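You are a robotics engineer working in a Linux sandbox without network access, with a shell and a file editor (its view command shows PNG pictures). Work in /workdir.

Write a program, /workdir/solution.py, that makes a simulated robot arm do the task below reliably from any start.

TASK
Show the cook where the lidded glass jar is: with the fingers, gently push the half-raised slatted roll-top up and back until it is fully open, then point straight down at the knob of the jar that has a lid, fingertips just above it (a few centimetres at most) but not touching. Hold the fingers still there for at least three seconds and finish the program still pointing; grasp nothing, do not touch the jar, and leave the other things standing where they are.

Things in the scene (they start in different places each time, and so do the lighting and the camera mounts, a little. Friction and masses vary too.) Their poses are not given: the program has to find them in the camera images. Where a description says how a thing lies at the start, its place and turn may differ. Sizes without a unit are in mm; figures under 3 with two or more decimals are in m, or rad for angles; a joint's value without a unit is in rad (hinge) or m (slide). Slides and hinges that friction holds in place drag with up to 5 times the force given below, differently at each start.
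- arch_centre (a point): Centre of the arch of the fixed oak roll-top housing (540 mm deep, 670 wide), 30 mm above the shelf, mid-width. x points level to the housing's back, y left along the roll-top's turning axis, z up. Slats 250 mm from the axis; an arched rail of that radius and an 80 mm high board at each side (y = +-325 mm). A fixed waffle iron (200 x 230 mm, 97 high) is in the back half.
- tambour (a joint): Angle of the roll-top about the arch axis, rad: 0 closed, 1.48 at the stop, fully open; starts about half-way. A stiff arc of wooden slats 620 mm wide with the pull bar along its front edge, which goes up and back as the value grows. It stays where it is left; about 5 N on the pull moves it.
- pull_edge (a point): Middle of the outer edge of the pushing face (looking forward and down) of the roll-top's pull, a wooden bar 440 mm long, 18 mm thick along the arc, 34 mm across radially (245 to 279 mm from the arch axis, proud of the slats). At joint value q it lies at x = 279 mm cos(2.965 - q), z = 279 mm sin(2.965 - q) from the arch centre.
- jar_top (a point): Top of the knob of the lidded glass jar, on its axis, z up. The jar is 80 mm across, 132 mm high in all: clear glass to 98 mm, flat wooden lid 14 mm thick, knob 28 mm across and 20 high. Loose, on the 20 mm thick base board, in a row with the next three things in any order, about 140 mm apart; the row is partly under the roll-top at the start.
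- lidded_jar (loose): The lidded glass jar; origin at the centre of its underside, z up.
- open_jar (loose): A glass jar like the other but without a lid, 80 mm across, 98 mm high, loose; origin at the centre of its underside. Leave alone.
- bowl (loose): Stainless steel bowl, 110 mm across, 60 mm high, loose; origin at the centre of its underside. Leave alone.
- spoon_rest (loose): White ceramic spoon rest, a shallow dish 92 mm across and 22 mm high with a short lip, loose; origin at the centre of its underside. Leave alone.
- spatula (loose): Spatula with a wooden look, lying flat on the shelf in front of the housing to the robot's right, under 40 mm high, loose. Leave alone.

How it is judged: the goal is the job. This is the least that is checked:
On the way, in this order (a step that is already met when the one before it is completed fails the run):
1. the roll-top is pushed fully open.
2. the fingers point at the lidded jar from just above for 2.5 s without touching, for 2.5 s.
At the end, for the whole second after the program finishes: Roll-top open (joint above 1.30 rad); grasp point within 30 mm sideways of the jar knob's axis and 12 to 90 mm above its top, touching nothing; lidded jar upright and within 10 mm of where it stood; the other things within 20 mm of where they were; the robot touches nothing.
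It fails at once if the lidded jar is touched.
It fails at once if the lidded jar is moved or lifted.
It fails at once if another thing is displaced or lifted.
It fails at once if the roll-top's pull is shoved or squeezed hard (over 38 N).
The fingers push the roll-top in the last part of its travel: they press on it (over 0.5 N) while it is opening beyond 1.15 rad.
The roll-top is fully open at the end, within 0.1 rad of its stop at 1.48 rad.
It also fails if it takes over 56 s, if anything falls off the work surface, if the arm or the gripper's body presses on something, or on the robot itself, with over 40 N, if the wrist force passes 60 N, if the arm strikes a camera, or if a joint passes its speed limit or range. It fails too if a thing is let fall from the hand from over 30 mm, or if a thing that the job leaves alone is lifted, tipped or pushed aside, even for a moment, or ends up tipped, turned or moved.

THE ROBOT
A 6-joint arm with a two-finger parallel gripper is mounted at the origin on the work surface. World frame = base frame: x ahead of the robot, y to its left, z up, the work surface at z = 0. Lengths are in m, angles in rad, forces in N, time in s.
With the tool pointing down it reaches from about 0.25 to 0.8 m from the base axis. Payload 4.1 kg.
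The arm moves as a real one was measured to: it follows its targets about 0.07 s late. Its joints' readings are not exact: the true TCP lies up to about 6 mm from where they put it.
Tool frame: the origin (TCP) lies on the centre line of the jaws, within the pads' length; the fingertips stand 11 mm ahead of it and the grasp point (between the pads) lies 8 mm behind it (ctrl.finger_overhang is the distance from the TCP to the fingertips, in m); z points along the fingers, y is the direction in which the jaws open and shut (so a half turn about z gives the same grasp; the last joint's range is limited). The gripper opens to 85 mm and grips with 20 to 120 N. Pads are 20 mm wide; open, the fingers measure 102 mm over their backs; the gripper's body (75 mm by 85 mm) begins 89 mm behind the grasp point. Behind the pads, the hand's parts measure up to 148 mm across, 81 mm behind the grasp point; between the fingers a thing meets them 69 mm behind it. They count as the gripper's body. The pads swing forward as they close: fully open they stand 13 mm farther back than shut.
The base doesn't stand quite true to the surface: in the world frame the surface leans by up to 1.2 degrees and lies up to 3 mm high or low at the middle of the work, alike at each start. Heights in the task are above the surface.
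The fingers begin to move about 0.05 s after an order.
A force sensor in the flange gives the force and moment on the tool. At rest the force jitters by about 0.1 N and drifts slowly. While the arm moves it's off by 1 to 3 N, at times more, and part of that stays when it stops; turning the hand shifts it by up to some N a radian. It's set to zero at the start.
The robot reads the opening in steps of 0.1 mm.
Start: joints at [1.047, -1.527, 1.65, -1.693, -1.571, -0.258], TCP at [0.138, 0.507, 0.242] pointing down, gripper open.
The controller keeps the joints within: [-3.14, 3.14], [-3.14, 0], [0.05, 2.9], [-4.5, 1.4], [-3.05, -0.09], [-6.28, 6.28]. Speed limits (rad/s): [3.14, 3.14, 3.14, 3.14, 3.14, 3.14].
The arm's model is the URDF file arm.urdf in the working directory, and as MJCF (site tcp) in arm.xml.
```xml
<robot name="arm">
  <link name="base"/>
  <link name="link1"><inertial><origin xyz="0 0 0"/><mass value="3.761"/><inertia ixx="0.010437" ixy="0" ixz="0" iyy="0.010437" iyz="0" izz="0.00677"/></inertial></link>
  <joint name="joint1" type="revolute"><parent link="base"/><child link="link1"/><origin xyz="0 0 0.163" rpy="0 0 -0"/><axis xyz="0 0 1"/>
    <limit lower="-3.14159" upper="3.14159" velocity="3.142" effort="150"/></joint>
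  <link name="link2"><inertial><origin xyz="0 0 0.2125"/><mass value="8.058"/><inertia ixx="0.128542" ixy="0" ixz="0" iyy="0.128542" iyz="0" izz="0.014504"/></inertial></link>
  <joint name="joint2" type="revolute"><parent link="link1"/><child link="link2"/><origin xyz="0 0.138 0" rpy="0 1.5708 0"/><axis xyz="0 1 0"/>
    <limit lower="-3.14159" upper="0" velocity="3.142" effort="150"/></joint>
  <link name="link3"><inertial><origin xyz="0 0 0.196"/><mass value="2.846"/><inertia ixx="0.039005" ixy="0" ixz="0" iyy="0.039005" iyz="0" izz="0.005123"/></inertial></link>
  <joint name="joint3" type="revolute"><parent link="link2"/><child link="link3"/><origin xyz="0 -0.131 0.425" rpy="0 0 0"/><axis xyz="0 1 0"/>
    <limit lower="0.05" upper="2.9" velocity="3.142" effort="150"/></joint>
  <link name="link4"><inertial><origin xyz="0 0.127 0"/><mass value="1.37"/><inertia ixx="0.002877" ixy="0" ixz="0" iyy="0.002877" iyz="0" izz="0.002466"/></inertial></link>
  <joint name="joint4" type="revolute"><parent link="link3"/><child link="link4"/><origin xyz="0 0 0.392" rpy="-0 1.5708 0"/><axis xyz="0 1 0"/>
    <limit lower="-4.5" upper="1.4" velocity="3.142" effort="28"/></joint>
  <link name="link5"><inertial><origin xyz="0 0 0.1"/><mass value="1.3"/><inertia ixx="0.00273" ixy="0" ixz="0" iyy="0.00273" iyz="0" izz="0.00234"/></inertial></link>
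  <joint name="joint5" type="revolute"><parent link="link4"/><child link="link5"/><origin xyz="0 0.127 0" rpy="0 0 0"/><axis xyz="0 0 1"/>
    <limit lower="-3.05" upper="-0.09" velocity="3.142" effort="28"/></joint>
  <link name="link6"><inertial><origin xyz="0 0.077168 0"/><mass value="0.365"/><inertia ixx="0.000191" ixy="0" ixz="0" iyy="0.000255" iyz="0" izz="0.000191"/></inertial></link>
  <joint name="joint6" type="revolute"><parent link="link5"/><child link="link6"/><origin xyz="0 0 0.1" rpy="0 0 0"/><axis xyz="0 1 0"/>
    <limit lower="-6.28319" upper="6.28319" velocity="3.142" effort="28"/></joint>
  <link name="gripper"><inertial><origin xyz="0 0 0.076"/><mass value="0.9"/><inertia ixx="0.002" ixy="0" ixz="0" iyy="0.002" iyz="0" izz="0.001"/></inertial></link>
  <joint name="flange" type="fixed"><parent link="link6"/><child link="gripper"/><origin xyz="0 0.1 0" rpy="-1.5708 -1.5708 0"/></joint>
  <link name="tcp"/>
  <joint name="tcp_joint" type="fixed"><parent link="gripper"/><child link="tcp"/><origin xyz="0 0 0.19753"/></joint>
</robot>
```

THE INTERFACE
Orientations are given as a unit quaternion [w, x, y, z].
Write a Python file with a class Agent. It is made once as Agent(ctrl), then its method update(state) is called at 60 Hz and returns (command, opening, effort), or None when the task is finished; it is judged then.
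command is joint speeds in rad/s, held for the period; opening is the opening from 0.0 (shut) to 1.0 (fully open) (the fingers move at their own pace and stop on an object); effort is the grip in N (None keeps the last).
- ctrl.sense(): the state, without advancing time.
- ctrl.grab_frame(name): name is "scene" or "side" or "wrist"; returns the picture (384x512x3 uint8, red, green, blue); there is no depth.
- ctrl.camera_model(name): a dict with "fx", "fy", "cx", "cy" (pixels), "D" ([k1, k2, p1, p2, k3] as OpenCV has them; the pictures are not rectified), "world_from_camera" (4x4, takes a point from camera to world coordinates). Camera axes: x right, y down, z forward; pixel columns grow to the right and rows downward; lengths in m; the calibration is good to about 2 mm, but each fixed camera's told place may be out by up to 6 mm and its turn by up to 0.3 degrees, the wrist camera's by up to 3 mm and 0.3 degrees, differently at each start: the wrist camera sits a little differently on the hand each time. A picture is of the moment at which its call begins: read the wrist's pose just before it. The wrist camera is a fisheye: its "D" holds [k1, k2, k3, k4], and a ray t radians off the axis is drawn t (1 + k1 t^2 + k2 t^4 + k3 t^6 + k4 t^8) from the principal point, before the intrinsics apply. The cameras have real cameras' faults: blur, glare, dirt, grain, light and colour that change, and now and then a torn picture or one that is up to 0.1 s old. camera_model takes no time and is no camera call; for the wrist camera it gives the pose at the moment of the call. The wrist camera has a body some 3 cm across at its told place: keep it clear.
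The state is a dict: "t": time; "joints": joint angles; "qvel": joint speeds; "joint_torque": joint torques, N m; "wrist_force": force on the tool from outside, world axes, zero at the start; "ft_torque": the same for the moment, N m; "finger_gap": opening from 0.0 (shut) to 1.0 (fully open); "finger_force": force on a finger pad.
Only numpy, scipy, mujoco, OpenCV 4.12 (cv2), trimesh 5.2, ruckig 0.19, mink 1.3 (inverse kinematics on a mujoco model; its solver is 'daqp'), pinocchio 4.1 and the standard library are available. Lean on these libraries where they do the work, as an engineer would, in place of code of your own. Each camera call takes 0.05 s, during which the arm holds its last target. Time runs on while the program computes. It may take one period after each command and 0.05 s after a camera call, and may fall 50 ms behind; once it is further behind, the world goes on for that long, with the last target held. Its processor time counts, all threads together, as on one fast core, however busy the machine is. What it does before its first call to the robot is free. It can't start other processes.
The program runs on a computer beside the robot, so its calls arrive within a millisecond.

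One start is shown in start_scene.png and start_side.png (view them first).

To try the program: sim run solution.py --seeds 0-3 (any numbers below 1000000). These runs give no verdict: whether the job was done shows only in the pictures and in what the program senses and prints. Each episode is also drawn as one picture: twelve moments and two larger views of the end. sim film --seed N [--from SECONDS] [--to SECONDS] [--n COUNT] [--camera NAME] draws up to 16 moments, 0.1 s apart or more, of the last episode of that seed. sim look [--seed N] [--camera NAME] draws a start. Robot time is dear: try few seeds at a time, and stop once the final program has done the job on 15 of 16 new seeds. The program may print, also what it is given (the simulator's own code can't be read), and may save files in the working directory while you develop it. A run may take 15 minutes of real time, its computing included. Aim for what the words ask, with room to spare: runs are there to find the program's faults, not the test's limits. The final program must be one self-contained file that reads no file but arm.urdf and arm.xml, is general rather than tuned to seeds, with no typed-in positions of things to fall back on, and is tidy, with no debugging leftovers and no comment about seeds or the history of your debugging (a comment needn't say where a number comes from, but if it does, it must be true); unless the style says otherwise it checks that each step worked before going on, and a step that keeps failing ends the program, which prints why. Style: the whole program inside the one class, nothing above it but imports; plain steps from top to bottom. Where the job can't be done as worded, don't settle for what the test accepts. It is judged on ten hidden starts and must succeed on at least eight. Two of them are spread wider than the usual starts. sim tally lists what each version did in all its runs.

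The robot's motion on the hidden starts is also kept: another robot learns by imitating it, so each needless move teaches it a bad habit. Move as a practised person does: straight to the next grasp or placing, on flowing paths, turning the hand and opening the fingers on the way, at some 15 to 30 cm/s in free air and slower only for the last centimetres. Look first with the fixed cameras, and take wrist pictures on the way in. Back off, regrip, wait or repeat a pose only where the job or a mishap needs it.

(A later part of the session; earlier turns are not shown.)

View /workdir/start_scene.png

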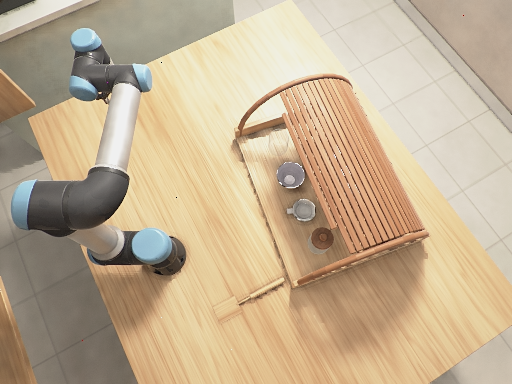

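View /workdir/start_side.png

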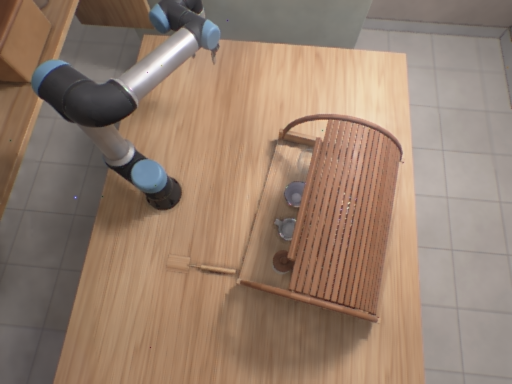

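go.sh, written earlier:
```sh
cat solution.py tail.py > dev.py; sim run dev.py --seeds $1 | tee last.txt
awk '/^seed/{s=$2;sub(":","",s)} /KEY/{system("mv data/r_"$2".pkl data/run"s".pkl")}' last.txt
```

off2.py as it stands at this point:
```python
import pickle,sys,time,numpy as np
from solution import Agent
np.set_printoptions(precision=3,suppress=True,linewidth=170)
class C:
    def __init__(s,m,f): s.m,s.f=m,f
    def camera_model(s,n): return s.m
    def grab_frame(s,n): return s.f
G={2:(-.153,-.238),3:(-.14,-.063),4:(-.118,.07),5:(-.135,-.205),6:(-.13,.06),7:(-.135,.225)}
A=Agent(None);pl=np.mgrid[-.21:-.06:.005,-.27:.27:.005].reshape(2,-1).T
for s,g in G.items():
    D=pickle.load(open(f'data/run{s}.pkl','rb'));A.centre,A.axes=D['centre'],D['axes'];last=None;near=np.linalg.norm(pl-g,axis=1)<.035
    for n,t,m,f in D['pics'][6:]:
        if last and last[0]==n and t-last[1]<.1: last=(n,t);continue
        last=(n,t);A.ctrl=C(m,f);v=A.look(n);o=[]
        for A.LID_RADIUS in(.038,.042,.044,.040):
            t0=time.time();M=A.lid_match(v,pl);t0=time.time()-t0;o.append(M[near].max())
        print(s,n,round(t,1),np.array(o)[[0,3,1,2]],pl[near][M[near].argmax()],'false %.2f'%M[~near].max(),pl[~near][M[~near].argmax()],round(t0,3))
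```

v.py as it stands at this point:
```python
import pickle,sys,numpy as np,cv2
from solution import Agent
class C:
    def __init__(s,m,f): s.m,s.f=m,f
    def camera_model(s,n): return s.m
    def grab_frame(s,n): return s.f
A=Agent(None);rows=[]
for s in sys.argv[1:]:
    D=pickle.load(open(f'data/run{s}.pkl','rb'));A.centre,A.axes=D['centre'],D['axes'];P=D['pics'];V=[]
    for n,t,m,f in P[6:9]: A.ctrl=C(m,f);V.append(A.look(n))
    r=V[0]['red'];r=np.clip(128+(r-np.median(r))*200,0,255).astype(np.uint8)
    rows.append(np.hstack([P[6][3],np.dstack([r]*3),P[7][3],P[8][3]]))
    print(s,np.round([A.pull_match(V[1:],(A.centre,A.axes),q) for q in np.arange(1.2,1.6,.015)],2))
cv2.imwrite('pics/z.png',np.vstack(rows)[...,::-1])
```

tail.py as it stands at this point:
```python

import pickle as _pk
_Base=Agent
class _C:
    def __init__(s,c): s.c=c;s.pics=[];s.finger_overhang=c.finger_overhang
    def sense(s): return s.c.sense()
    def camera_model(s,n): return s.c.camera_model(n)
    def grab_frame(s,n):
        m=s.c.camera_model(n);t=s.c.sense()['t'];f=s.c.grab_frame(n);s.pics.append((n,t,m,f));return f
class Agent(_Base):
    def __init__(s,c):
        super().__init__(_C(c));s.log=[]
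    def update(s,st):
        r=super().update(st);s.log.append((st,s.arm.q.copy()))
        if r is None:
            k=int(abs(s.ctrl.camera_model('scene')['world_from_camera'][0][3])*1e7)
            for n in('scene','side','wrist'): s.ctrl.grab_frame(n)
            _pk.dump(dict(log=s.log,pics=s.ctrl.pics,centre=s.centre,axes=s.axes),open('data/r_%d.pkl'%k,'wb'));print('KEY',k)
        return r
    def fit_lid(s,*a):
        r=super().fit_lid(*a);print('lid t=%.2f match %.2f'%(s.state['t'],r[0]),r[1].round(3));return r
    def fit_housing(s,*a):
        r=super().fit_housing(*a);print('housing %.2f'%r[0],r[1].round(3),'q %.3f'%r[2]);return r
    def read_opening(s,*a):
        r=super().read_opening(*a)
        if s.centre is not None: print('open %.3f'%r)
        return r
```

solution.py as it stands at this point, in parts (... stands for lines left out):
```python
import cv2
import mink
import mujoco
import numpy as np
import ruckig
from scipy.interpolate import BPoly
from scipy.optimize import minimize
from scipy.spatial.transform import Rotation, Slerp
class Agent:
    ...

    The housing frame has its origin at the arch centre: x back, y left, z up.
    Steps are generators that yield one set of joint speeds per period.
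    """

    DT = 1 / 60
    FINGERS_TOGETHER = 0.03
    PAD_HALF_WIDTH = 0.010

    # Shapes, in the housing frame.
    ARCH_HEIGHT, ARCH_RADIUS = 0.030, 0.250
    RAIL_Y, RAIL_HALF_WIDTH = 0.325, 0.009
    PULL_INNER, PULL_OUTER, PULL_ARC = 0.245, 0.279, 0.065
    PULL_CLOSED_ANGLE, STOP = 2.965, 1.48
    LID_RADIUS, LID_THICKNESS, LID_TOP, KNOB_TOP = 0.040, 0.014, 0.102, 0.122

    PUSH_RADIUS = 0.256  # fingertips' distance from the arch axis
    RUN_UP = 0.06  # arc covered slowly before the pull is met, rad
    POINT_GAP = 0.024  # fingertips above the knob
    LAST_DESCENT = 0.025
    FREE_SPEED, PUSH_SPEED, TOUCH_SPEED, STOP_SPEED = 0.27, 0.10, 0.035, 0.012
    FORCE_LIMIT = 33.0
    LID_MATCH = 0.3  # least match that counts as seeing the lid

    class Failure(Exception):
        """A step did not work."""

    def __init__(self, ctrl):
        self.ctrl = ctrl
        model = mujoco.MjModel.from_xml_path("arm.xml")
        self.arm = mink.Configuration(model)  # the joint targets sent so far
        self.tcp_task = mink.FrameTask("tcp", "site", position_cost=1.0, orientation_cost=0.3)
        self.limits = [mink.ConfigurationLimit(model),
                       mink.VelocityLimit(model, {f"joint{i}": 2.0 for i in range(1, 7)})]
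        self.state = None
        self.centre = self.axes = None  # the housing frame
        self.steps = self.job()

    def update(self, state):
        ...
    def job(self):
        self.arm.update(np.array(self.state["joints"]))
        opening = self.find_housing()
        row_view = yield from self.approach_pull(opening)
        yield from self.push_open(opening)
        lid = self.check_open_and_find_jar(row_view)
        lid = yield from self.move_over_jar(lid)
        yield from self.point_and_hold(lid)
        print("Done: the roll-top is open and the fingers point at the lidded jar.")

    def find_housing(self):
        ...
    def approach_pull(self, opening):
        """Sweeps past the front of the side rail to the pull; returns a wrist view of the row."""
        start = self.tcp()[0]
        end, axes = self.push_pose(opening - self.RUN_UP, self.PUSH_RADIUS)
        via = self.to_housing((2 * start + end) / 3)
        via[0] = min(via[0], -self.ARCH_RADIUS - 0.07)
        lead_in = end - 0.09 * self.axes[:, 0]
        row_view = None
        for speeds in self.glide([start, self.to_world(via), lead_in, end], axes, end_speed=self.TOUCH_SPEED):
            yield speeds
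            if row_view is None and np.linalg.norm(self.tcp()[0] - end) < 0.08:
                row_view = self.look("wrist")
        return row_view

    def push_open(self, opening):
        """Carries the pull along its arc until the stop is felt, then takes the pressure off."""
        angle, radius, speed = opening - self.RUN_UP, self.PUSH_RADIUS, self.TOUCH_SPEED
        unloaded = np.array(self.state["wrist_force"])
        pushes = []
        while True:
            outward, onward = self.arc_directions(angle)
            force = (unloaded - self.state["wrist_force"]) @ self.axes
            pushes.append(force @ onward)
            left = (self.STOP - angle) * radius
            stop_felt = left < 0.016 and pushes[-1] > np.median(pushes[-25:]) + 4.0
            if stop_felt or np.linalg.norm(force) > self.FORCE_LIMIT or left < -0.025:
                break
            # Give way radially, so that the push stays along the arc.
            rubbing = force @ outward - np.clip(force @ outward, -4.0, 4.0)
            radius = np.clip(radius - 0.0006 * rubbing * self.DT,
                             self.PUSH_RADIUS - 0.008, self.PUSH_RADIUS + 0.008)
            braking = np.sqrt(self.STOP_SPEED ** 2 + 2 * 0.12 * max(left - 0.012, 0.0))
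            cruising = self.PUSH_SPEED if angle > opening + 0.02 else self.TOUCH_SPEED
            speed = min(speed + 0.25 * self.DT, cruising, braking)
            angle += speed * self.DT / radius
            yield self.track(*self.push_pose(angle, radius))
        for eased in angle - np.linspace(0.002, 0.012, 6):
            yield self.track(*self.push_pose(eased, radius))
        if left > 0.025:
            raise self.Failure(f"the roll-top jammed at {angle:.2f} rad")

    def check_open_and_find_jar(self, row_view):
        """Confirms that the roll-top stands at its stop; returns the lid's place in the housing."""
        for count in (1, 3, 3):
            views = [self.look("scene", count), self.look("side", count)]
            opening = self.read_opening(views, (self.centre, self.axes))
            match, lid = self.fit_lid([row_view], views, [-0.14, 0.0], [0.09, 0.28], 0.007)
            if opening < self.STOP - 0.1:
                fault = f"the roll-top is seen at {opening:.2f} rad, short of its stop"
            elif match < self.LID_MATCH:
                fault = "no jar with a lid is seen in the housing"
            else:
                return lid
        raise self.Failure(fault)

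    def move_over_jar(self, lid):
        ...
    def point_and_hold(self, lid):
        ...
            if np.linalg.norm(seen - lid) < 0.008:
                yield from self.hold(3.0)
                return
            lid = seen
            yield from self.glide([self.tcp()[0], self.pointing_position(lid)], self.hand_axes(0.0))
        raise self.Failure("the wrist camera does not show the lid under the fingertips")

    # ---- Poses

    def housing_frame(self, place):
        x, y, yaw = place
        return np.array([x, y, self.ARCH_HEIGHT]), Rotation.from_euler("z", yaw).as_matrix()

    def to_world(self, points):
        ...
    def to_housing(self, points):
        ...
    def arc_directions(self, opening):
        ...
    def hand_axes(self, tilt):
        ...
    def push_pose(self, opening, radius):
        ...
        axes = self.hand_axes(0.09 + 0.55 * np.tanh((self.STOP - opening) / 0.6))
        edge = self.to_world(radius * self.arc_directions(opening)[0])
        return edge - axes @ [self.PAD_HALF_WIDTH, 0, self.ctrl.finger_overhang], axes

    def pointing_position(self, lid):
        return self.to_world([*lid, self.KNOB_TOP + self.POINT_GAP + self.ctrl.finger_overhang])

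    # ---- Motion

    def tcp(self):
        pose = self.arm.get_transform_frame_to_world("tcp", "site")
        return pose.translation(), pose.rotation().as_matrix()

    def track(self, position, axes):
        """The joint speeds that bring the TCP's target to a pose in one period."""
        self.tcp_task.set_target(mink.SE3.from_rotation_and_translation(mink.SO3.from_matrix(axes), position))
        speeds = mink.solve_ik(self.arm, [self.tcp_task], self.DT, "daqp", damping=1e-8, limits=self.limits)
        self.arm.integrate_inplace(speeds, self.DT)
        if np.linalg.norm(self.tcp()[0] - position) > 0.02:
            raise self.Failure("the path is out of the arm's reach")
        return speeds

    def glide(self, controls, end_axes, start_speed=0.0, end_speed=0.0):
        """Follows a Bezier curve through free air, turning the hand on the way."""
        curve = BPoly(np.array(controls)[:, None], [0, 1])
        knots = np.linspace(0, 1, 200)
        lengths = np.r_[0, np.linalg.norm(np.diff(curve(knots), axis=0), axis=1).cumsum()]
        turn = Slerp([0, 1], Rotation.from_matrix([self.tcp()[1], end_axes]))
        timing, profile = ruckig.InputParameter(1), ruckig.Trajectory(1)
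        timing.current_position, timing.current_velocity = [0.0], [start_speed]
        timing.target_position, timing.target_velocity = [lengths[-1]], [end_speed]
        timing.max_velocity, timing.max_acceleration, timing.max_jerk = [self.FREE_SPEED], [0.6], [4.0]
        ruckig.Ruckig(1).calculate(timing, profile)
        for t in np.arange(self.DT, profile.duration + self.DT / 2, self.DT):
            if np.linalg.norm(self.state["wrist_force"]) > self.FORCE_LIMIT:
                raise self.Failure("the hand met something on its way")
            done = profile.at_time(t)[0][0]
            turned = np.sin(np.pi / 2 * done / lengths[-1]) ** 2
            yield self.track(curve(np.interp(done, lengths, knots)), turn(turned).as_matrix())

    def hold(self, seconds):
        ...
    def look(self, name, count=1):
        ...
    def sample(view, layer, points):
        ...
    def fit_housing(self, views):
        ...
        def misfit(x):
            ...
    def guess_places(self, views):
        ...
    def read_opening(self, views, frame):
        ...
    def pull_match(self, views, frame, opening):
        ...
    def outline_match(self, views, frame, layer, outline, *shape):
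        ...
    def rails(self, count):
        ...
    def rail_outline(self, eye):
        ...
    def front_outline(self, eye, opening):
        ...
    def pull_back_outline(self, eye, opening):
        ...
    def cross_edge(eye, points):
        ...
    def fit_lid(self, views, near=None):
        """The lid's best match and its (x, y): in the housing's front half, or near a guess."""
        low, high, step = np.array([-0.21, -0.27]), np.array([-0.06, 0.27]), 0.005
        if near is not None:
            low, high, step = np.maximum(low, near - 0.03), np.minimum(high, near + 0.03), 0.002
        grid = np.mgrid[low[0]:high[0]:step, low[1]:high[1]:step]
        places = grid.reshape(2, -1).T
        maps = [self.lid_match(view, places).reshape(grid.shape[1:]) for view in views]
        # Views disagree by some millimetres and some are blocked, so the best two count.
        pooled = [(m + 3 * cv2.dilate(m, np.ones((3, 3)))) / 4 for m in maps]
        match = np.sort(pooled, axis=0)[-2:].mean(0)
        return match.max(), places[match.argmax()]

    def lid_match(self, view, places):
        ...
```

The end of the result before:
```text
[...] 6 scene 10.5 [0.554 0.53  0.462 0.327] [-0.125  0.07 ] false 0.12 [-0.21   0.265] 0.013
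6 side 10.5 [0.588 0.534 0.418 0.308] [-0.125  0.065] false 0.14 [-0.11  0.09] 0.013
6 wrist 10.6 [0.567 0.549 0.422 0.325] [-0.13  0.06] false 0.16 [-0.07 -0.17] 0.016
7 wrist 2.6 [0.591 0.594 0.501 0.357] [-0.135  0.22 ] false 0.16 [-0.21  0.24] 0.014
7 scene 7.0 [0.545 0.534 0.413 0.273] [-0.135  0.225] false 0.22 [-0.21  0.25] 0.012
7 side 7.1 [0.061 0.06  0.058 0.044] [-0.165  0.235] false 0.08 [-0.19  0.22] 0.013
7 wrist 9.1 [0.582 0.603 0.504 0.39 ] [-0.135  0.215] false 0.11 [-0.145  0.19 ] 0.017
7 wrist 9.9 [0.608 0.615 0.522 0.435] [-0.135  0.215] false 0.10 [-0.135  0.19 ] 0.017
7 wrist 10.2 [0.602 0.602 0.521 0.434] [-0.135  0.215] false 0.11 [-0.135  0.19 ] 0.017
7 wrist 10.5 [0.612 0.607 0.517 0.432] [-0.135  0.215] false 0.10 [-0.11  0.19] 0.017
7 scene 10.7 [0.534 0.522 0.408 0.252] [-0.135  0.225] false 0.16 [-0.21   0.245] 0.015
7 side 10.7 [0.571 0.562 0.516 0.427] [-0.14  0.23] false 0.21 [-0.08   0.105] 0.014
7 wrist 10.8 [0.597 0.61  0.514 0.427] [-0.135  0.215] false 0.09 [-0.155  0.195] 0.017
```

```bash
cd /workdir; cat > off3.py <<'E'
exec(open('off2.py').read().split('for s,g')[0])
import cv2
V=[]
for s,g in G.items():
    D=pickle.load(open(f'data/run{s}.pkl','rb'))
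    for n,t,m,f in D['pics'][6:13]:
        if n=='wrist': A.ctrl=C(m,f);V.append((D['centre'],D['axes'],g,A.look(n)))
pl=np.mgrid[-.02:.02:.0015,-.02:.02:.0015].reshape(2,-1).T
for A.LID_TOP in(.092,.102,.112):
  for A.LID_THICKNESS in(0,.005,.009,.014):
    o=[]
    for A.LID_RADIUS in(.035,.036,.037,.038,.039,.04,.041,.042):
        r=[]
        for A.centre,A.axes,g,v in V: r.append(A.lid_match(v,pl+g).max())
        o.append(np.mean(r))
    print(A.LID_TOP,A.LID_THICKNESS,np.array(o))
P=pickle.load(open('data/run5.pkl','rb'))['pics'];Q=pickle.load(open('data/run2.pkl','rb'))['pics']
cv2.imwrite('pics/z.png',np.hstack([cv2.resize(P[-1][3],None,fx=2,fy=2),cv2.resize(Q[-1][3][150:278,350:478],None,fx=6,fy=6)])[...,::-1])
E
python off3.py
```

View /workdir/pics/z.png

View /workdir/pics/film_18_5.png

```text
0.092 0 [0.452 0.47  0.507 0.55  0.581 0.581 0.569 0.548]
0.092 0.005 [0.47  0.498 0.534 0.569 0.597 0.595 0.574 0.541]
0.092 0.009 [0.487 0.516 0.548 0.584 0.603 0.594 0.566 0.524]
0.092 0.014 [0.507 0.533 0.559 0.581 0.593 0.574 0.535 0.49 ]
0.102 0 [0.478 0.528 0.569 0.582 0.579 0.563 0.534 0.49 ]
0.102 0.005 [0.508 0.552 0.591 0.601 0.589 0.562 0.525 0.474]
0.102 0.009 [0.526 0.569 0.6   0.6   0.583 0.549 0.505 0.449]
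0.102 0.014 [0.544 0.573 0.591 0.585 0.557 0.515 0.466 0.411]
0.112 0 [0.548 0.577 0.579 0.574 0.55  0.515 0.462 0.415]
0.112 0.005 [0.57  0.601 0.598 0.579 0.545 0.503 0.445 0.39 ]
0.112 0.009 [0.588 0.606 0.593 0.568 0.527 0.48  0.413 0.365]
0.112 0.014 [0.585 0.594 0.575 0.538 0.49  0.436 0.379 0.344]
```

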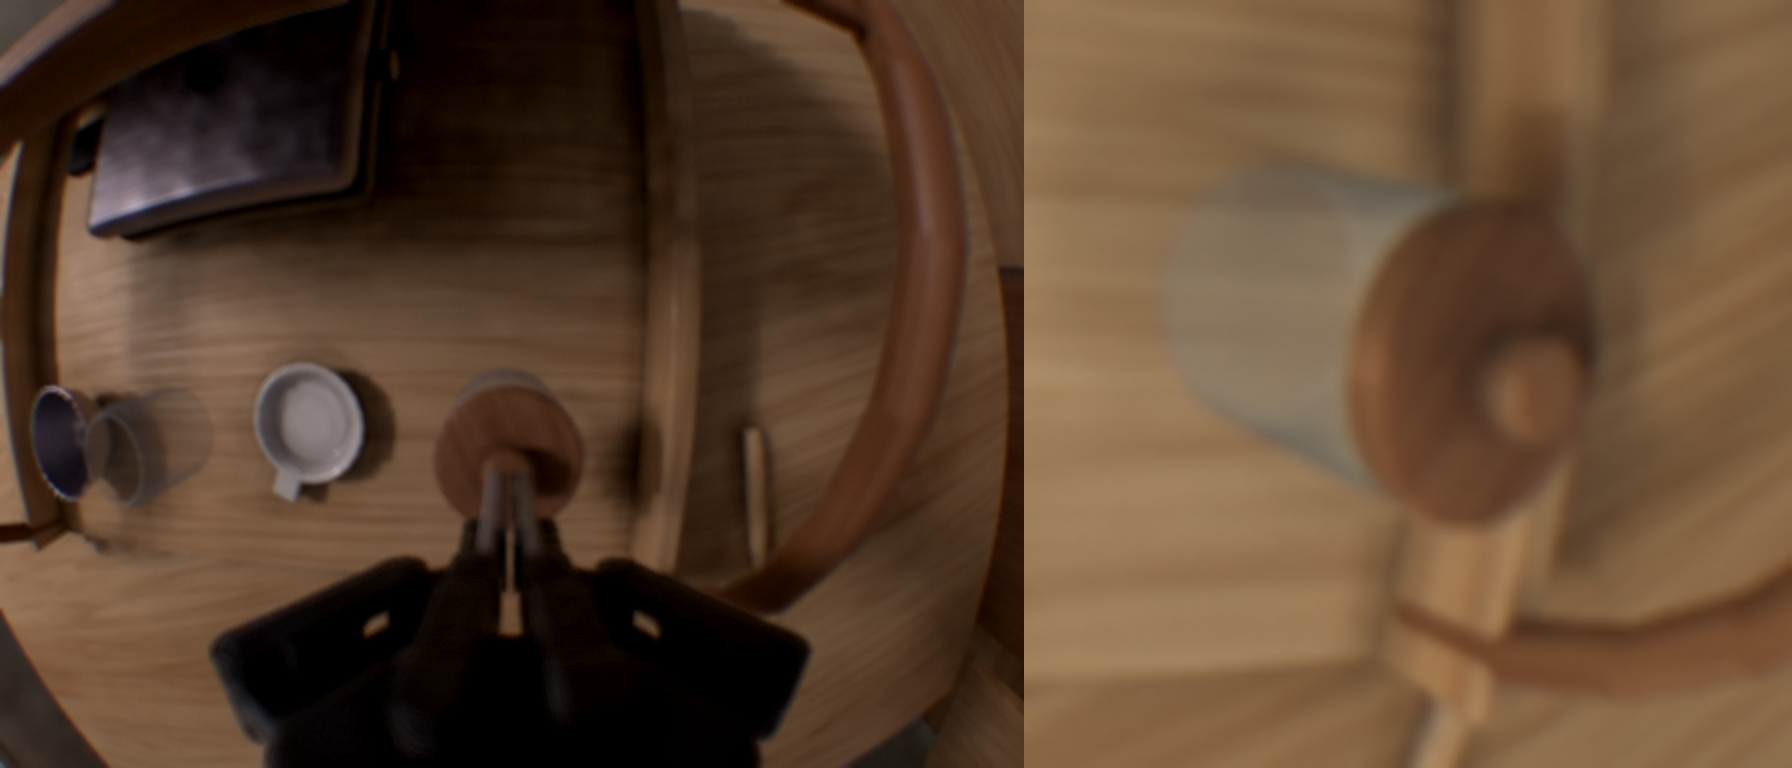

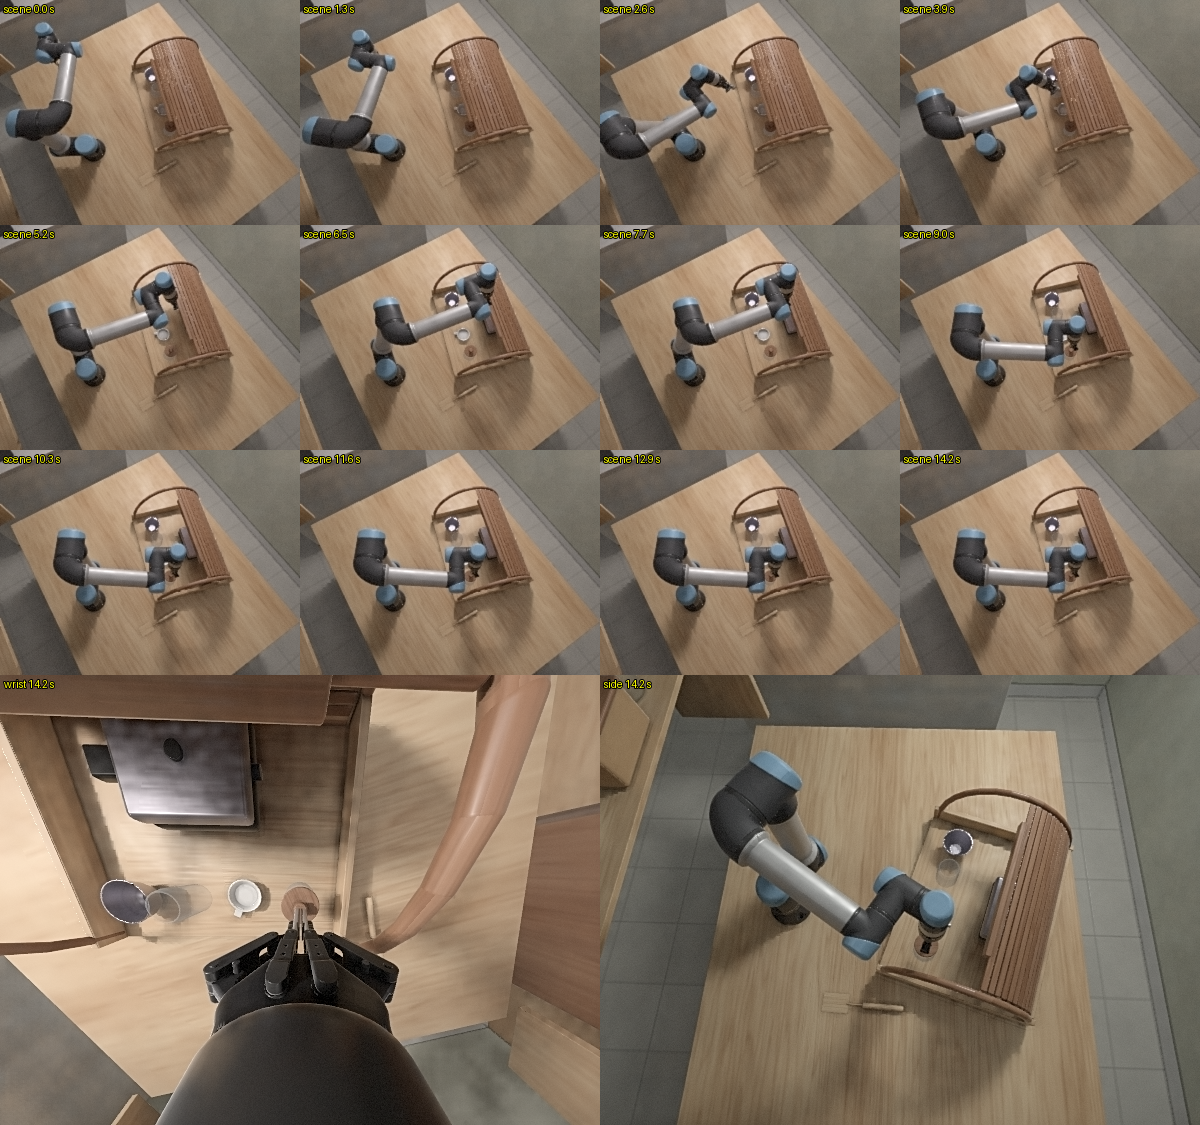

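```bash
cd /workdir; python - <<'E'
s=open('solution.py').read()
def rep(a,b):
    global s
    assert s.count(a)==1,a
    s=s.replace(a,b)
rep('''    LID_RADIUS, LID_THICKNESS, LID_TOP, KNOB_TOP = 0.040, 0.014, 0.102, 0.122
''','''    LID_TOP, KNOB_TOP = 0.102, 0.122
    LID_RADIUS, LID_THICKNESS = 0.038, 0.008  # of the rounded rim as it appears in pictures
''')
rep("    PAD_HALF_WIDTH = 0.010\n","    PAD_HALF_WIDTH, HAND_HALF_WIDTH = 0.010, 0.070\n")
rep("    LAST_DESCENT = 0.025\n","    LAST_DESCENT = 0.025\n    RAIL_CLEARANCE = 0.025\n")
rep("LID_MATCH = 0.3 ","LID_MATCH = 0.15 ")
rep('''        row_view = yield from self.approach_pull(opening)
        yield from self.push_open(opening)
        lid = self.check_open_and_find_jar(row_view)
''','''        yield from self.approach_pull(opening)
        yield from self.push_open(opening)
        lid = self.find_jar()
''')
rep("        self.steps = self.job()\n","        self.row_views = []  # pictures that may show the lid\n        self.steps = self.job()\n")
rep("to the pull; returns a wrist view of the row.","to the pull, looking in at the row on the way.")
rep("        row_view = None\n","        look_at = [0.06, 0.13]\n")
rep('''            if row_view is None and np.linalg.norm(self.tcp()[0] - end) < 0.08:
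                row_view = self.look("wrist")
        return row_view
''','''            if look_at and np.linalg.norm(self.tcp()[0] - end) < look_at[-1]:
                look_at.pop()
                self.row_views.append(self.look("wrist"))
''')
rep('''            raise self.Failure(f"the roll-top jammed at {angle:.2f} rad")
''','''            raise self.Failure(f"the roll-top jammed at {angle:.2f} rad")
        if left < -0.025:
            raise self.Failure("the fingers did not feel the roll-top reach its stop")
''')
i=s.index("    def check_open_and_find_jar");j=s.index("    # ---- Poses")
s=s[:i]+'''    def find_jar(self):
        """Returns the lid's (x, y) in the housing, now that the row is uncovered."""
        for count in (1, 3, 3):
            self.row_views += [self.look("scene", count), self.look("side", count)]
            match, lid = self.fit_lid(self.row_views)
            if match > self.LID_MATCH:
                return lid
        raise self.Failure("no jar with a lid is seen in the housing")

    def move_over_jar(self, lid):
        """Curves out and down to the knob, aiming again on the way; returns the lid's place."""
        start, back, up = self.tcp()[0], self.axes[:, 0], self.axes[:, 2]
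        axes = self.pointing_axes(lid)
        above = self.pointing_position(lid) + self.LAST_DESCENT * up
        yield from self.glide([start, start - 0.07 * back, above + 0.07 * up, above], axes, end_speed=0.06)
        self.row_views.append(self.look("wrist"))
        match, seen = self.fit_lid(self.row_views[-1:], near=lid)
        if match > self.LID_MATCH:
            lid = seen
        start = self.tcp()[0]
        yield from self.glide([start, start - self.LAST_DESCENT / 3 * up, self.pointing_position(lid)],
                              axes, start_speed=0.06)
        return lid

    def point_and_hold(self, lid):
        """Checks that the lid lies under the fingertips, and keeps them still."""
        for _ in range(4):
            yield from self.hold(0.3)
            self.row_views.append(self.look("wrist", 3))
            match, seen = self.fit_lid(self.row_views[-1:], near=self.fit_lid(self.row_views)[1])
            if match < self.LID_MATCH:  # the fingers hide part of the lid, so ask all the views
                match, seen = self.fit_lid(self.row_views)
            miss = np.linalg.norm(seen - lid)
            if miss < 0.010:
                yield from self.hold(3.0)
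                return
            lid = seen
            start, end, lift = self.tcp()[0], self.pointing_position(lid), [0, 0, min(miss / 3, 0.04)]
            yield from self.glide([start, start + lift, end + lift, end], self.pointing_axes(lid))
        raise self.Failure("the pictures do not show the lid under the fingertips")

'''+s[j:]
rep('''    # ---- Motion
''','''    def pointing_axes(self, lid):
        """Straight down; next to a side rail the hand turns its narrow side to the rail."""
        room = self.RAIL_Y - self.RAIL_HALF_WIDTH - self.RAIL_CLEARANCE - abs(lid[1])
        turn = -np.sign(lid[1]) * np.arccos(np.clip(room / self.HAND_HALF_WIDTH, 0.4, 1.0))
        return Rotation.from_euler("z", turn).as_matrix() @ self.hand_axes(0.0)

    # ---- Motion
''')
rep("cv2.dilate(m, np.ones((3, 3)))","cv2.dilate(m, np.ones((5, 5)))")
rep("        return match.max(), places[match.argmax()]","        return match.max(), places[match.argmax()]")
open('solution.py','w').write(s)
E
sh go.sh 2,4,6,7
```

```text
seed 2: stopped at 8.94 s: the program stopped with an error, or used up its computing time (8.94 s, 0.31 s of it while the program computed)
  peaks (forces smoothed over 0.04 s; joint_speed as a share of its limit): {'wrist_N': 8.21, 'joint_speed': 0.48}
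  printed:
    Traceback (most recent call last):
      File "/workdir/dev.py", line 413, in update
        r=super().update(st);s.log.append((st,s.arm.q.copy()))
      File "/workdir/dev.py", line 57, in update
        return next(self.steps), self.FINGERS_TOGETHER, 20.0
               ~~~~^^^^^^^^^^^^
      File "/workdir/dev.py", line 72, in job
        lid = yield from self.move_over_jar(lid)
              ^^^^^^^^^^^^^^^^^^^^^^^^^^^^^^^^^^
      File "/workdir/dev.py", line 145, in move_over_jar
        match, seen = self.fit_lid(self.row_views[-1:], near=lid)
                      ~~~~~~~~~~~~^^^^^^^^^^^^^^^^^^^^^^^^^^^^^^^
    TypeError: Agent.fit_lid() got an unexpected keyword argument 'near'
    housing 0.80 [ 0.586 -0.151 -0.349] q 0.959
    lid t=7.11 match 0.69 [-0.145 -0.24 ]
seed 4: stopped at 8.73 s: the program stopped with an error, or used up its computing time (8.73 s, 0.28 s of it while the program computed)
  peaks (forces smoothed over 0.04 s; joint_speed as a share of its limit): {'wrist_N': 7.57, 'joint_speed': 0.28}
  printed:
    Traceback (most recent call last):
      File "/workdir/dev.py", line 413, in update
        r=super().update(st);s.log.append((st,s.arm.q.copy()))
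      File "/workdir/dev.py", line 57, in update
        return next(self.steps), self.FINGERS_TOGETHER, 20.0
               ~~~~^^^^^^^^^^^^
      File "/workdir/dev.py", line 72, in job
        lid = yield from self.move_over_jar(lid)
              ^^^^^^^^^^^^^^^^^^^^^^^^^^^^^^^^^^
      File "/workdir/dev.py", line 145, in move_over_jar
        match, seen = self.fit_lid(self.row_views[-1:], near=lid)
                      ~~~~~~~~~~~~^^^^^^^^^^^^^^^^^^^^^^^^^^^^^^^
    TypeError: Agent.fit_lid() got an unexpected keyword argument 'near'
    housing 0.74 [ 0.645  0.002 -0.011] q 0.858
    lid t=7.37 match 0.68 [-0.12  0.07]
seed 6: stopped at 8.56 s: the program stopped with an error, or used up its computing time (8.56 s, 0.29 s of it while the program computed)
  peaks (forces smoothed over 0.04 s; joint_speed as a share of its limit): {'wrist_N': 6.94, 'joint_speed': 0.24}
  printed:
    Traceback (most recent call last):
      File "/workdir/dev.py", line 413, in update
        r=super().update(st);s.log.append((st,s.arm.q.copy()))
      File "/workdir/dev.py", line 57, in update
        return next(self.steps), self.FINGERS_TOGETHER, 20.0
               ~~~~^^^^^^^^^^^^
      File "/workdir/dev.py", line 72, in job
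        lid = yield from self.move_over_jar(lid)
              ^^^^^^^^^^^^^^^^^^^^^^^^^^^^^^^^^^
      File "/workdir/dev.py", line 145, in move_over_jar
        match, seen = self.fit_lid(self.row_views[-1:], near=lid)
                      ~~~~~~~~~~~~^^^^^^^^^^^^^^^^^^^^^^^^^^^^^^^
    TypeError: Agent.fit_lid() got an unexpected keyword argument 'near'
    housing 0.79 [ 0.674 -0.02  -0.159] q 0.762
    lid t=7.19 match 0.34 [-0.135  0.06 ]
seed 7: stopped at 8.87 s: the program stopped with an error, or used up its computing time (8.87 s, 0.28 s of it while the program computed)
  peaks (forces smoothed over 0.04 s; joint_speed as a share of its limit): {'wrist_N': 8.91, 'joint_speed': 0.27}
  printed:
    Traceback (most recent call last):
      File "/workdir/dev.py", line 413, in update
        r=super().update(st);s.log.append((st,s.arm.q.copy()))
      File "/workdir/dev.py", line 57, in update
        return next(self.steps), self.FINGERS_TOGETHER, 20.0
               ~~~~^^^^^^^^^^^^
      File "/workdir/dev.py", line 72, in job
        lid = yield from self.move_over_jar(lid)
              ^^^^^^^^^^^^^^^^^^^^^^^^^^^^^^^^^^
      File "/workdir/dev.py", line 145, in move_over_jar
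        match, seen = self.fit_lid(self.row_views[-1:], near=lid)
                      ~~~~~~~~~~~~^^^^^^^^^^^^^^^^^^^^^^^^^^^^^^^
    TypeError: Agent.fit_lid() got an unexpected keyword argument 'near'
    housing 0.76 [ 0.693  0.089 -0.284] q 0.842
    lid t=7.10 match 0.55 [-0.135  0.225]
seed 2 drawn, picture: /workdir/pics/film_22_2.png
seed 4 drawn, picture: /workdir/pics/film_22_4.png
seed 6 drawn, picture: /workdir/pics/film_22_6.png
seed 7 drawn, picture: /workdir/pics/film_22_7.png
4 run
```

```bash
cd /workdir; sed -i 's/def fit_lid(s,\*a)/def fit_lid(s,*a,**k)/; s/fit_lid(\*a)/fit_lid(*a,**k)/' tail.py
python - <<'E'
s=open('solution.py').read()
a='''            if match < self.LID_MATCH:  # the fingers hide part of the lid, so ask all the views
                match, seen = self.fit_lid(self.row_views)
'''
assert a in s
s=s.replace(a,'''            if match < self.LID_MATCH:
                yield from self.hold(0.5)
                continue
''')
open('solution.py','w').write(s)
E
sh go.sh 2 && sh go.sh 6
```

```text
seed 2: ran (14.17 s, 0.38 s of it while the program computed)
  peaks (forces smoothed over 0.04 s; joint_speed as a share of its limit): {'wrist_N': 8.21, 'joint_speed': 0.48}
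  printed:
    housing 0.80 [ 0.586 -0.151 -0.349] q 0.959
    lid t=7.11 match 0.69 [-0.145 -0.24 ]
    lid t=8.89 match 0.35 [-0.145 -0.246]
    lid t=9.72 match 0.69 [-0.145 -0.24 ]
    lid t=9.72 match 0.52 [-0.149 -0.244]
    Done: the roll-top is open and the fingers point at the lidded jar.
    KEY 1972145
seed 2 drawn, picture: /workdir/pics/film_23_2.png
1 run
seed 6: ran (13.79 s, 0.29 s of it while the program computed)
  peaks (forces smoothed over 0.04 s; joint_speed as a share of its limit): {'wrist_N': 6.94, 'joint_speed': 0.24}
  printed:
    housing 0.79 [ 0.674 -0.02  -0.159] q 0.762
    lid t=7.19 match 0.34 [-0.135  0.06 ]
    lid t=8.51 match 0.44 [-0.131  0.06 ]
    lid t=9.34 match 0.46 [-0.135  0.06 ]
    lid t=9.34 match 0.46 [-0.131  0.06 ]
    Done: the roll-top is open and the fingers point at the lidded jar.
    KEY 1795640
seed 6 drawn, picture: /workdir/pics/film_24_6.png
1 run
```

```bash
cd /workdir; cat > chk.py <<'E'
import sys,pickle,numpy as np,mujoco,cv2
from solution import Agent
np.set_printoptions(precision=0,suppress=True,linewidth=200)
m=mujoco.MjModel.from_xml_path('arm.xml');d=mujoco.MjData(m)
def tip(q,x=0):
    d.qpos[:]=q;mujoco.mj_kinematics(m,d);return d.site_xpos[0]+d.site_xmat[0].reshape(3,3)@[x,0,.011]
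class C:
    def __init__(s,m,f): s.m,s.f=m,f
    def camera_model(s,n): return s.m
    def grab_frame(s,n): return s.f
A=Agent(None);tiles=[]
for s in sys.argv[1:]:
    D=pickle.load(open(f'data/run{s}.pkl','rb'));A.centre,A.axes=D['centre'],D['axes']
    T=np.array([st['t'] for st,_ in D['log']]);P=np.array([tip(st['joints']) for st,_ in D['log']]);H=A.to_housing(P)
    e=A.to_housing(tip(D['log'][H[:,0].argmax()][0]['joints'],.01));stop=2.965-np.arctan2(e[2],e[0])
    M=np.zeros((3,3));b=np.zeros(3);V=[]
    for k in(6,7,-1,-2,-3):
        n,t,cm,f=D['pics'][k];A.ctrl=C(cm,f);v=A.look(n);V.append(v)
        if n!='wrist': continue
        sc,l=A.fit_lid([v],near=H[-1,:2]);u=A.to_world([*l,A.LID_TOP])-v['eye'];u/=np.linalg.norm(u);Q=(np.eye(3)-np.outer(u,u))*(4 if k<0 else 1);M+=Q;b+=Q@v['eye']
    knob=np.linalg.solve(M,b)+[0,0,.02]
    qs=np.arange(1.0,1.53,.01);qv=qs[np.argmax([A.outline_match(V[3:],(A.centre,A.axes),'red',A.front_outline,q) for q in qs])]
    still=T[-1]-T[np.where(np.linalg.norm(P-P[-1],axis=1)>.001)[0][-1]]
    print(s,'stop felt %.3f seen %.2f'%(stop,qv),'tip-knob mm',(P[-1]-knob)*1e3,'still %.1f'%still)
    if len(sys.argv)<4:
        tt=np.arange(0,10,.1);print(np.linalg.norm(np.diff([np.interp(tt,T,p) for p in P.T]),axis=0)*1e3)
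    g=lambda f:np.clip(f*(110/f.mean()),0,255).astype(np.uint8)
    t=np.hstack([g(D['pics'][-1][3][:340,130:380]),g(D['pics'][-2][3][30:370,190:440])]);cv2.putText(t,s,(5,20),0,.7,(0,255,0),2);tiles.append(t)
while len(tiles)%4: tiles.append(tiles[0]*0)
cv2.imwrite('pics/z.png',np.vstack([np.hstack(tiles[k:k+4]) for k in range(0,len(tiles),4)])[...,::-1])
E
python chk.py 2 6
```

View /workdir/pics/film_23_2.png

```text
2 stop felt 1.478 seen 1.49 tip-knob mm [ 8. -1. 40.] still 3.4
[ 0.  0.  0.  0.  0.  0.  0.  2.  6. 12. 18. 24. 27. 27. 27. 27. 27. 27. 27. 27. 27. 27. 27. 27. 27. 27. 27. 27. 27. 27. 19. 22. 27. 21. 17. 19. 13.  7.  4.  4.  4.  4.  3.  3.  4.  5.  8. 10. 10.
 10. 10. 10. 10. 10.  8.  7.  6.  5.  3.  2.  1.  1.  1.  1.  1.  1.  1.  1.  1.  1.  0.  1.  0.  2.  6. 12. 18. 24. 27. 27. 27. 27. 27. 27. 27. 25. 19. 13.  8.  4.  6.  9.  7.  3.  0.  0.  0.  0.
  0.]
6 stop felt 1.473 seen 1.50 tip-knob mm [ 4.  0. 28.] still 3.4
[ 0.  0.  0.  0.  0.  0.  0.  2.  7. 13. 19. 25. 27. 27. 27. 27. 27. 27. 27. 27. 27. 27. 27. 27. 27. 27. 27. 19. 22. 27. 21. 17. 19. 13.  8.  4.  4.  3.  3.  3.  3.  4.  5.  8. 10. 10. 10. 10. 10.
 10. 10. 10. 10. 10. 10. 10.  8.  7.  6.  5.  4.  2.  1.  1.  1.  1.  1.  1.  1.  1.  1.  1.  1.  0.  2.  7. 14. 20. 25. 27. 27. 26. 21. 15.  9.  5.  5.  8.  8.  4.  1.  0.  0.  0.  0.  0.  0.  0.
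  0.]
```

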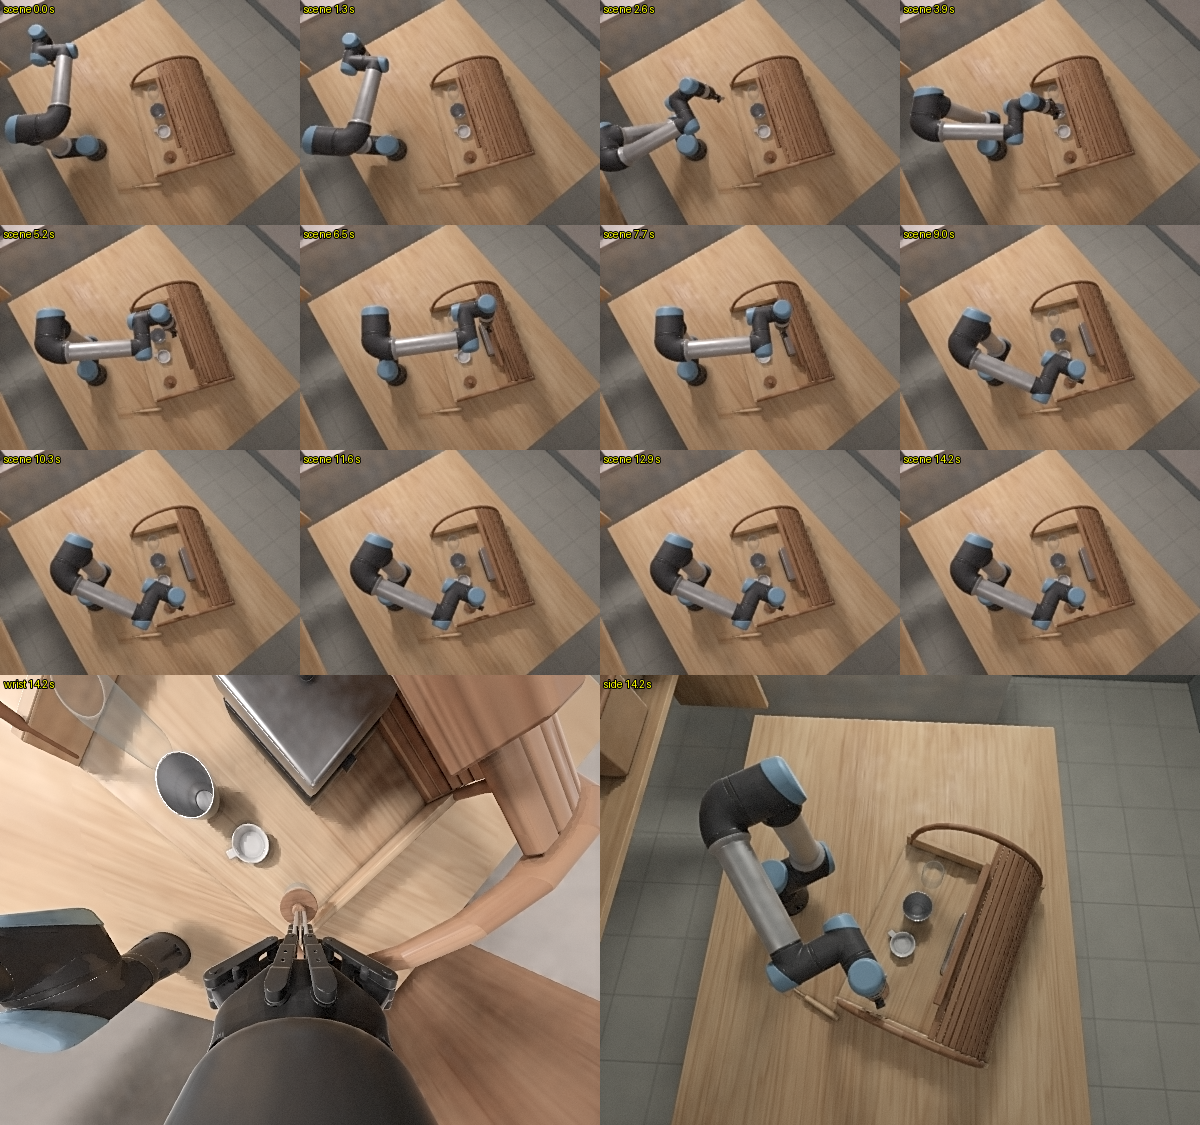

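```bash
cd /workdir; python - <<'E'
s=open('solution.py').read()
def rep(a,b):
    global s
    assert s.count(a)==1,a
    s=s.replace(a,b)
rep("POINT_GAP = 0.024","POINT_GAP = 0.022")
rep("    FREE_SPEED, PUSH_SPEED, TOUCH_SPEED, STOP_SPEED = 0.27, 0.10, 0.035, 0.012\n","    FREE_SPEED, DESCENT_SPEED = 0.27, 0.06\n    TOUCH_SPEED, PUSH_SPEED, STOP_SPEED = 0.035, 0.10, 0.015\n")
rep("above], axes, end_speed=0.06)","above], axes,\n                              end_speed=self.DESCENT_SPEED)")
rep("start_speed=0.06)","start_speed=self.DESCENT_SPEED, top_speed=self.DESCENT_SPEED)")
rep("end_speed=0.0):","end_speed=0.0, top_speed=FREE_SPEED):")
rep("[self.FREE_SPEED], [0.6]","[top_speed], [0.6]")
open('solution.py','w').write(s)
E
sh go.sh 100 | grep -v -e KEY -e drawn; grep -q Done last.txt && sh go.sh 101-107 | grep -v -e KEY -e drawn; python chk.py $(seq 100 107)
```

View /workdir/pics/z.png

```text
seed 100: ran (13.2 s, 0.38 s of it while the program computed)
  peaks (forces smoothed over 0.04 s; joint_speed as a share of its limit): {'wrist_N': 7.92, 'joint_speed': 0.27}
  printed:
    housing 0.68 [ 0.617  0.045 -0.421] q 0.920
    lid t=6.49 match 0.51 [-0.13  -0.065]
    lid t=7.83 match 0.57 [-0.132 -0.063]
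    lid t=8.74 match 0.56 [-0.13  -0.065]
    lid t=8.74 match 0.58 [-0.132 -0.063]
    Done: the roll-top is open and the fingers point at the lidded jar.
1 run
seed 101: ran (13.59 s, 0.38 s of it while the program computed)
  peaks (forces smoothed over 0.04 s; joint_speed as a share of its limit): {'wrist_N': 9.57, 'joint_speed': 0.26}
  printed:
    housing 0.74 [ 0.617 -0.042 -0.198] q 0.899
    lid t=6.83 match 0.66 [-0.155 -0.06 ]
    lid t=8.23 match 0.63 [-0.149 -0.062]
    lid t=9.13 match 0.66 [-0.155 -0.06 ]
    lid t=9.13 match 0.58 [-0.149 -0.064]
    Done: the roll-top is open and the fingers point at the lidded jar.
seed 102: ran (14.67 s, 0.36 s of it while the program computed)
  peaks (forces smoothed over 0.04 s; joint_speed as a share of its limit): {'wrist_N': 8.8, 'joint_speed': 0.4}
  printed:
    housing 0.59 [0.654 0.018 0.328] q 0.783
    lid t=7.65 match 0.63 [-0.115 -0.21 ]
    lid t=9.30 match 0.58 [-0.109 -0.21 ]
    lid t=10.22 match 0.63 [-0.115 -0.21 ]
    lid t=10.22 match 0.47 [-0.107 -0.212]
    Done: the roll-top is open and the fingers point at the lidded jar.
seed 103: ran (14.82 s, 0.34 s of it while the program computed)
  peaks (forces smoothed over 0.04 s; joint_speed as a share of its limit): {'wrist_N': 8.16, 'joint_speed': 0.29}
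  printed:
    housing 0.51 [ 0.696 -0.108 -0.119] q 0.768
    lid t=7.66 match 0.62 [-0.155 -0.205]
    lid t=9.36 match 0.68 [-0.141 -0.219]
    lid t=10.38 match 0.66 [-0.14 -0.22]
    lid t=10.38 match 0.60 [-0.14  -0.218]
    Done: the roll-top is open and the fingers point at the lidded jar.
seed 104: ran (14.62 s, 0.33 s of it while the program computed)
  peaks (forces smoothed over 0.04 s; joint_speed as a share of its limit): {'wrist_N': 9.06, 'joint_speed': 0.27}
  printed:
    housing 0.82 [ 0.671 -0.01  -0.026] q 0.799
    lid t=7.58 match 0.57 [-0.13   0.215]
    lid t=9.28 match 0.64 [-0.132  0.219]
    lid t=10.18 match 0.58 [-0.13  0.22]
    lid t=10.18 match 0.58 [-0.132  0.218]
    Done: the roll-top is open and the fingers point at the lidded jar.
seed 105: ran (13.47 s, 0.37 s of it while the program computed)
  peaks (forces smoothed over 0.04 s; joint_speed as a share of its limit): {'wrist_N': 9.48, 'joint_speed': 0.22}
  printed:
    housing 0.59 [0.657 0.153 0.152] q 0.904
    lid t=6.43 match 0.48 [-0.135  0.21 ]
    lid t=8.12 match 0.44 [-0.137  0.204]
    lid t=9.02 match 0.48 [-0.135  0.21 ]
    lid t=9.02 match 0.36 [-0.137  0.204]
    Done: the roll-top is open and the fingers point at the lidded jar.
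seed 106: ran (14.54 s, 0.38 s of it while the program computed)
  peaks (forces smoothed over 0.04 s; joint_speed as a share of its limit): {'wrist_N': 9.46, 'joint_speed': 0.48}
  printed:
    housing 0.76 [ 0.63  -0.145  0.301] q 0.928
    lid t=7.53 match 0.53 [-0.12 -0.21]
    lid t=9.18 match 0.30 [-0.116 -0.21 ]
    lid t=10.09 match 0.53 [-0.12 -0.21]
    lid t=10.09 match 0.25 [-0.118 -0.21 ]
    Done: the roll-top is open and the fingers point at the lidded jar.
seed 107: ran (13.96 s, 0.42 s of it while the program computed)
  peaks (forces smoothed over 0.04 s; joint_speed as a share of its limit): {'wrist_N': 9.89, 'joint_speed': 0.25}
  printed:
    housing 0.84 [ 0.712 -0.1   -0.093] q 0.956
    lid t=7.22 match 0.69 [-0.145 -0.075]
    lid t=8.61 match 0.61 [-0.143 -0.075]
    lid t=9.51 match 0.69 [-0.145 -0.075]
    lid t=9.51 match 0.60 [-0.141 -0.075]
    Done: the roll-top is open and the fingers point at the lidded jar.
7 run
100 stop felt 1.484 seen 1.50 tip-knob mm [ 1.  0. 24.] still 3.4
101 stop felt 1.482 seen 1.49 tip-knob mm [ 2.  2. 27.] still 3.4
102 stop felt 1.505 seen 1.50 tip-knob mm [ 2.  3. 36.] still 3.4
103 stop felt 1.493 seen 1.47 tip-knob mm [ 5. -0. 37.] still 3.3
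104 stop felt 1.507 seen 1.50 tip-knob mm [ 0.  2. 22.] still 3.4
105 stop felt 1.479 seen 1.47 tip-knob mm [-1. -0. 20.] still 3.3
106 stop felt 1.488 seen 1.49 tip-knob mm [ 7.  2. 39.] still 3.4
107 stop felt 1.484 seen 1.49 tip-knob mm [ 1. -2. 30.] still 3.4
```

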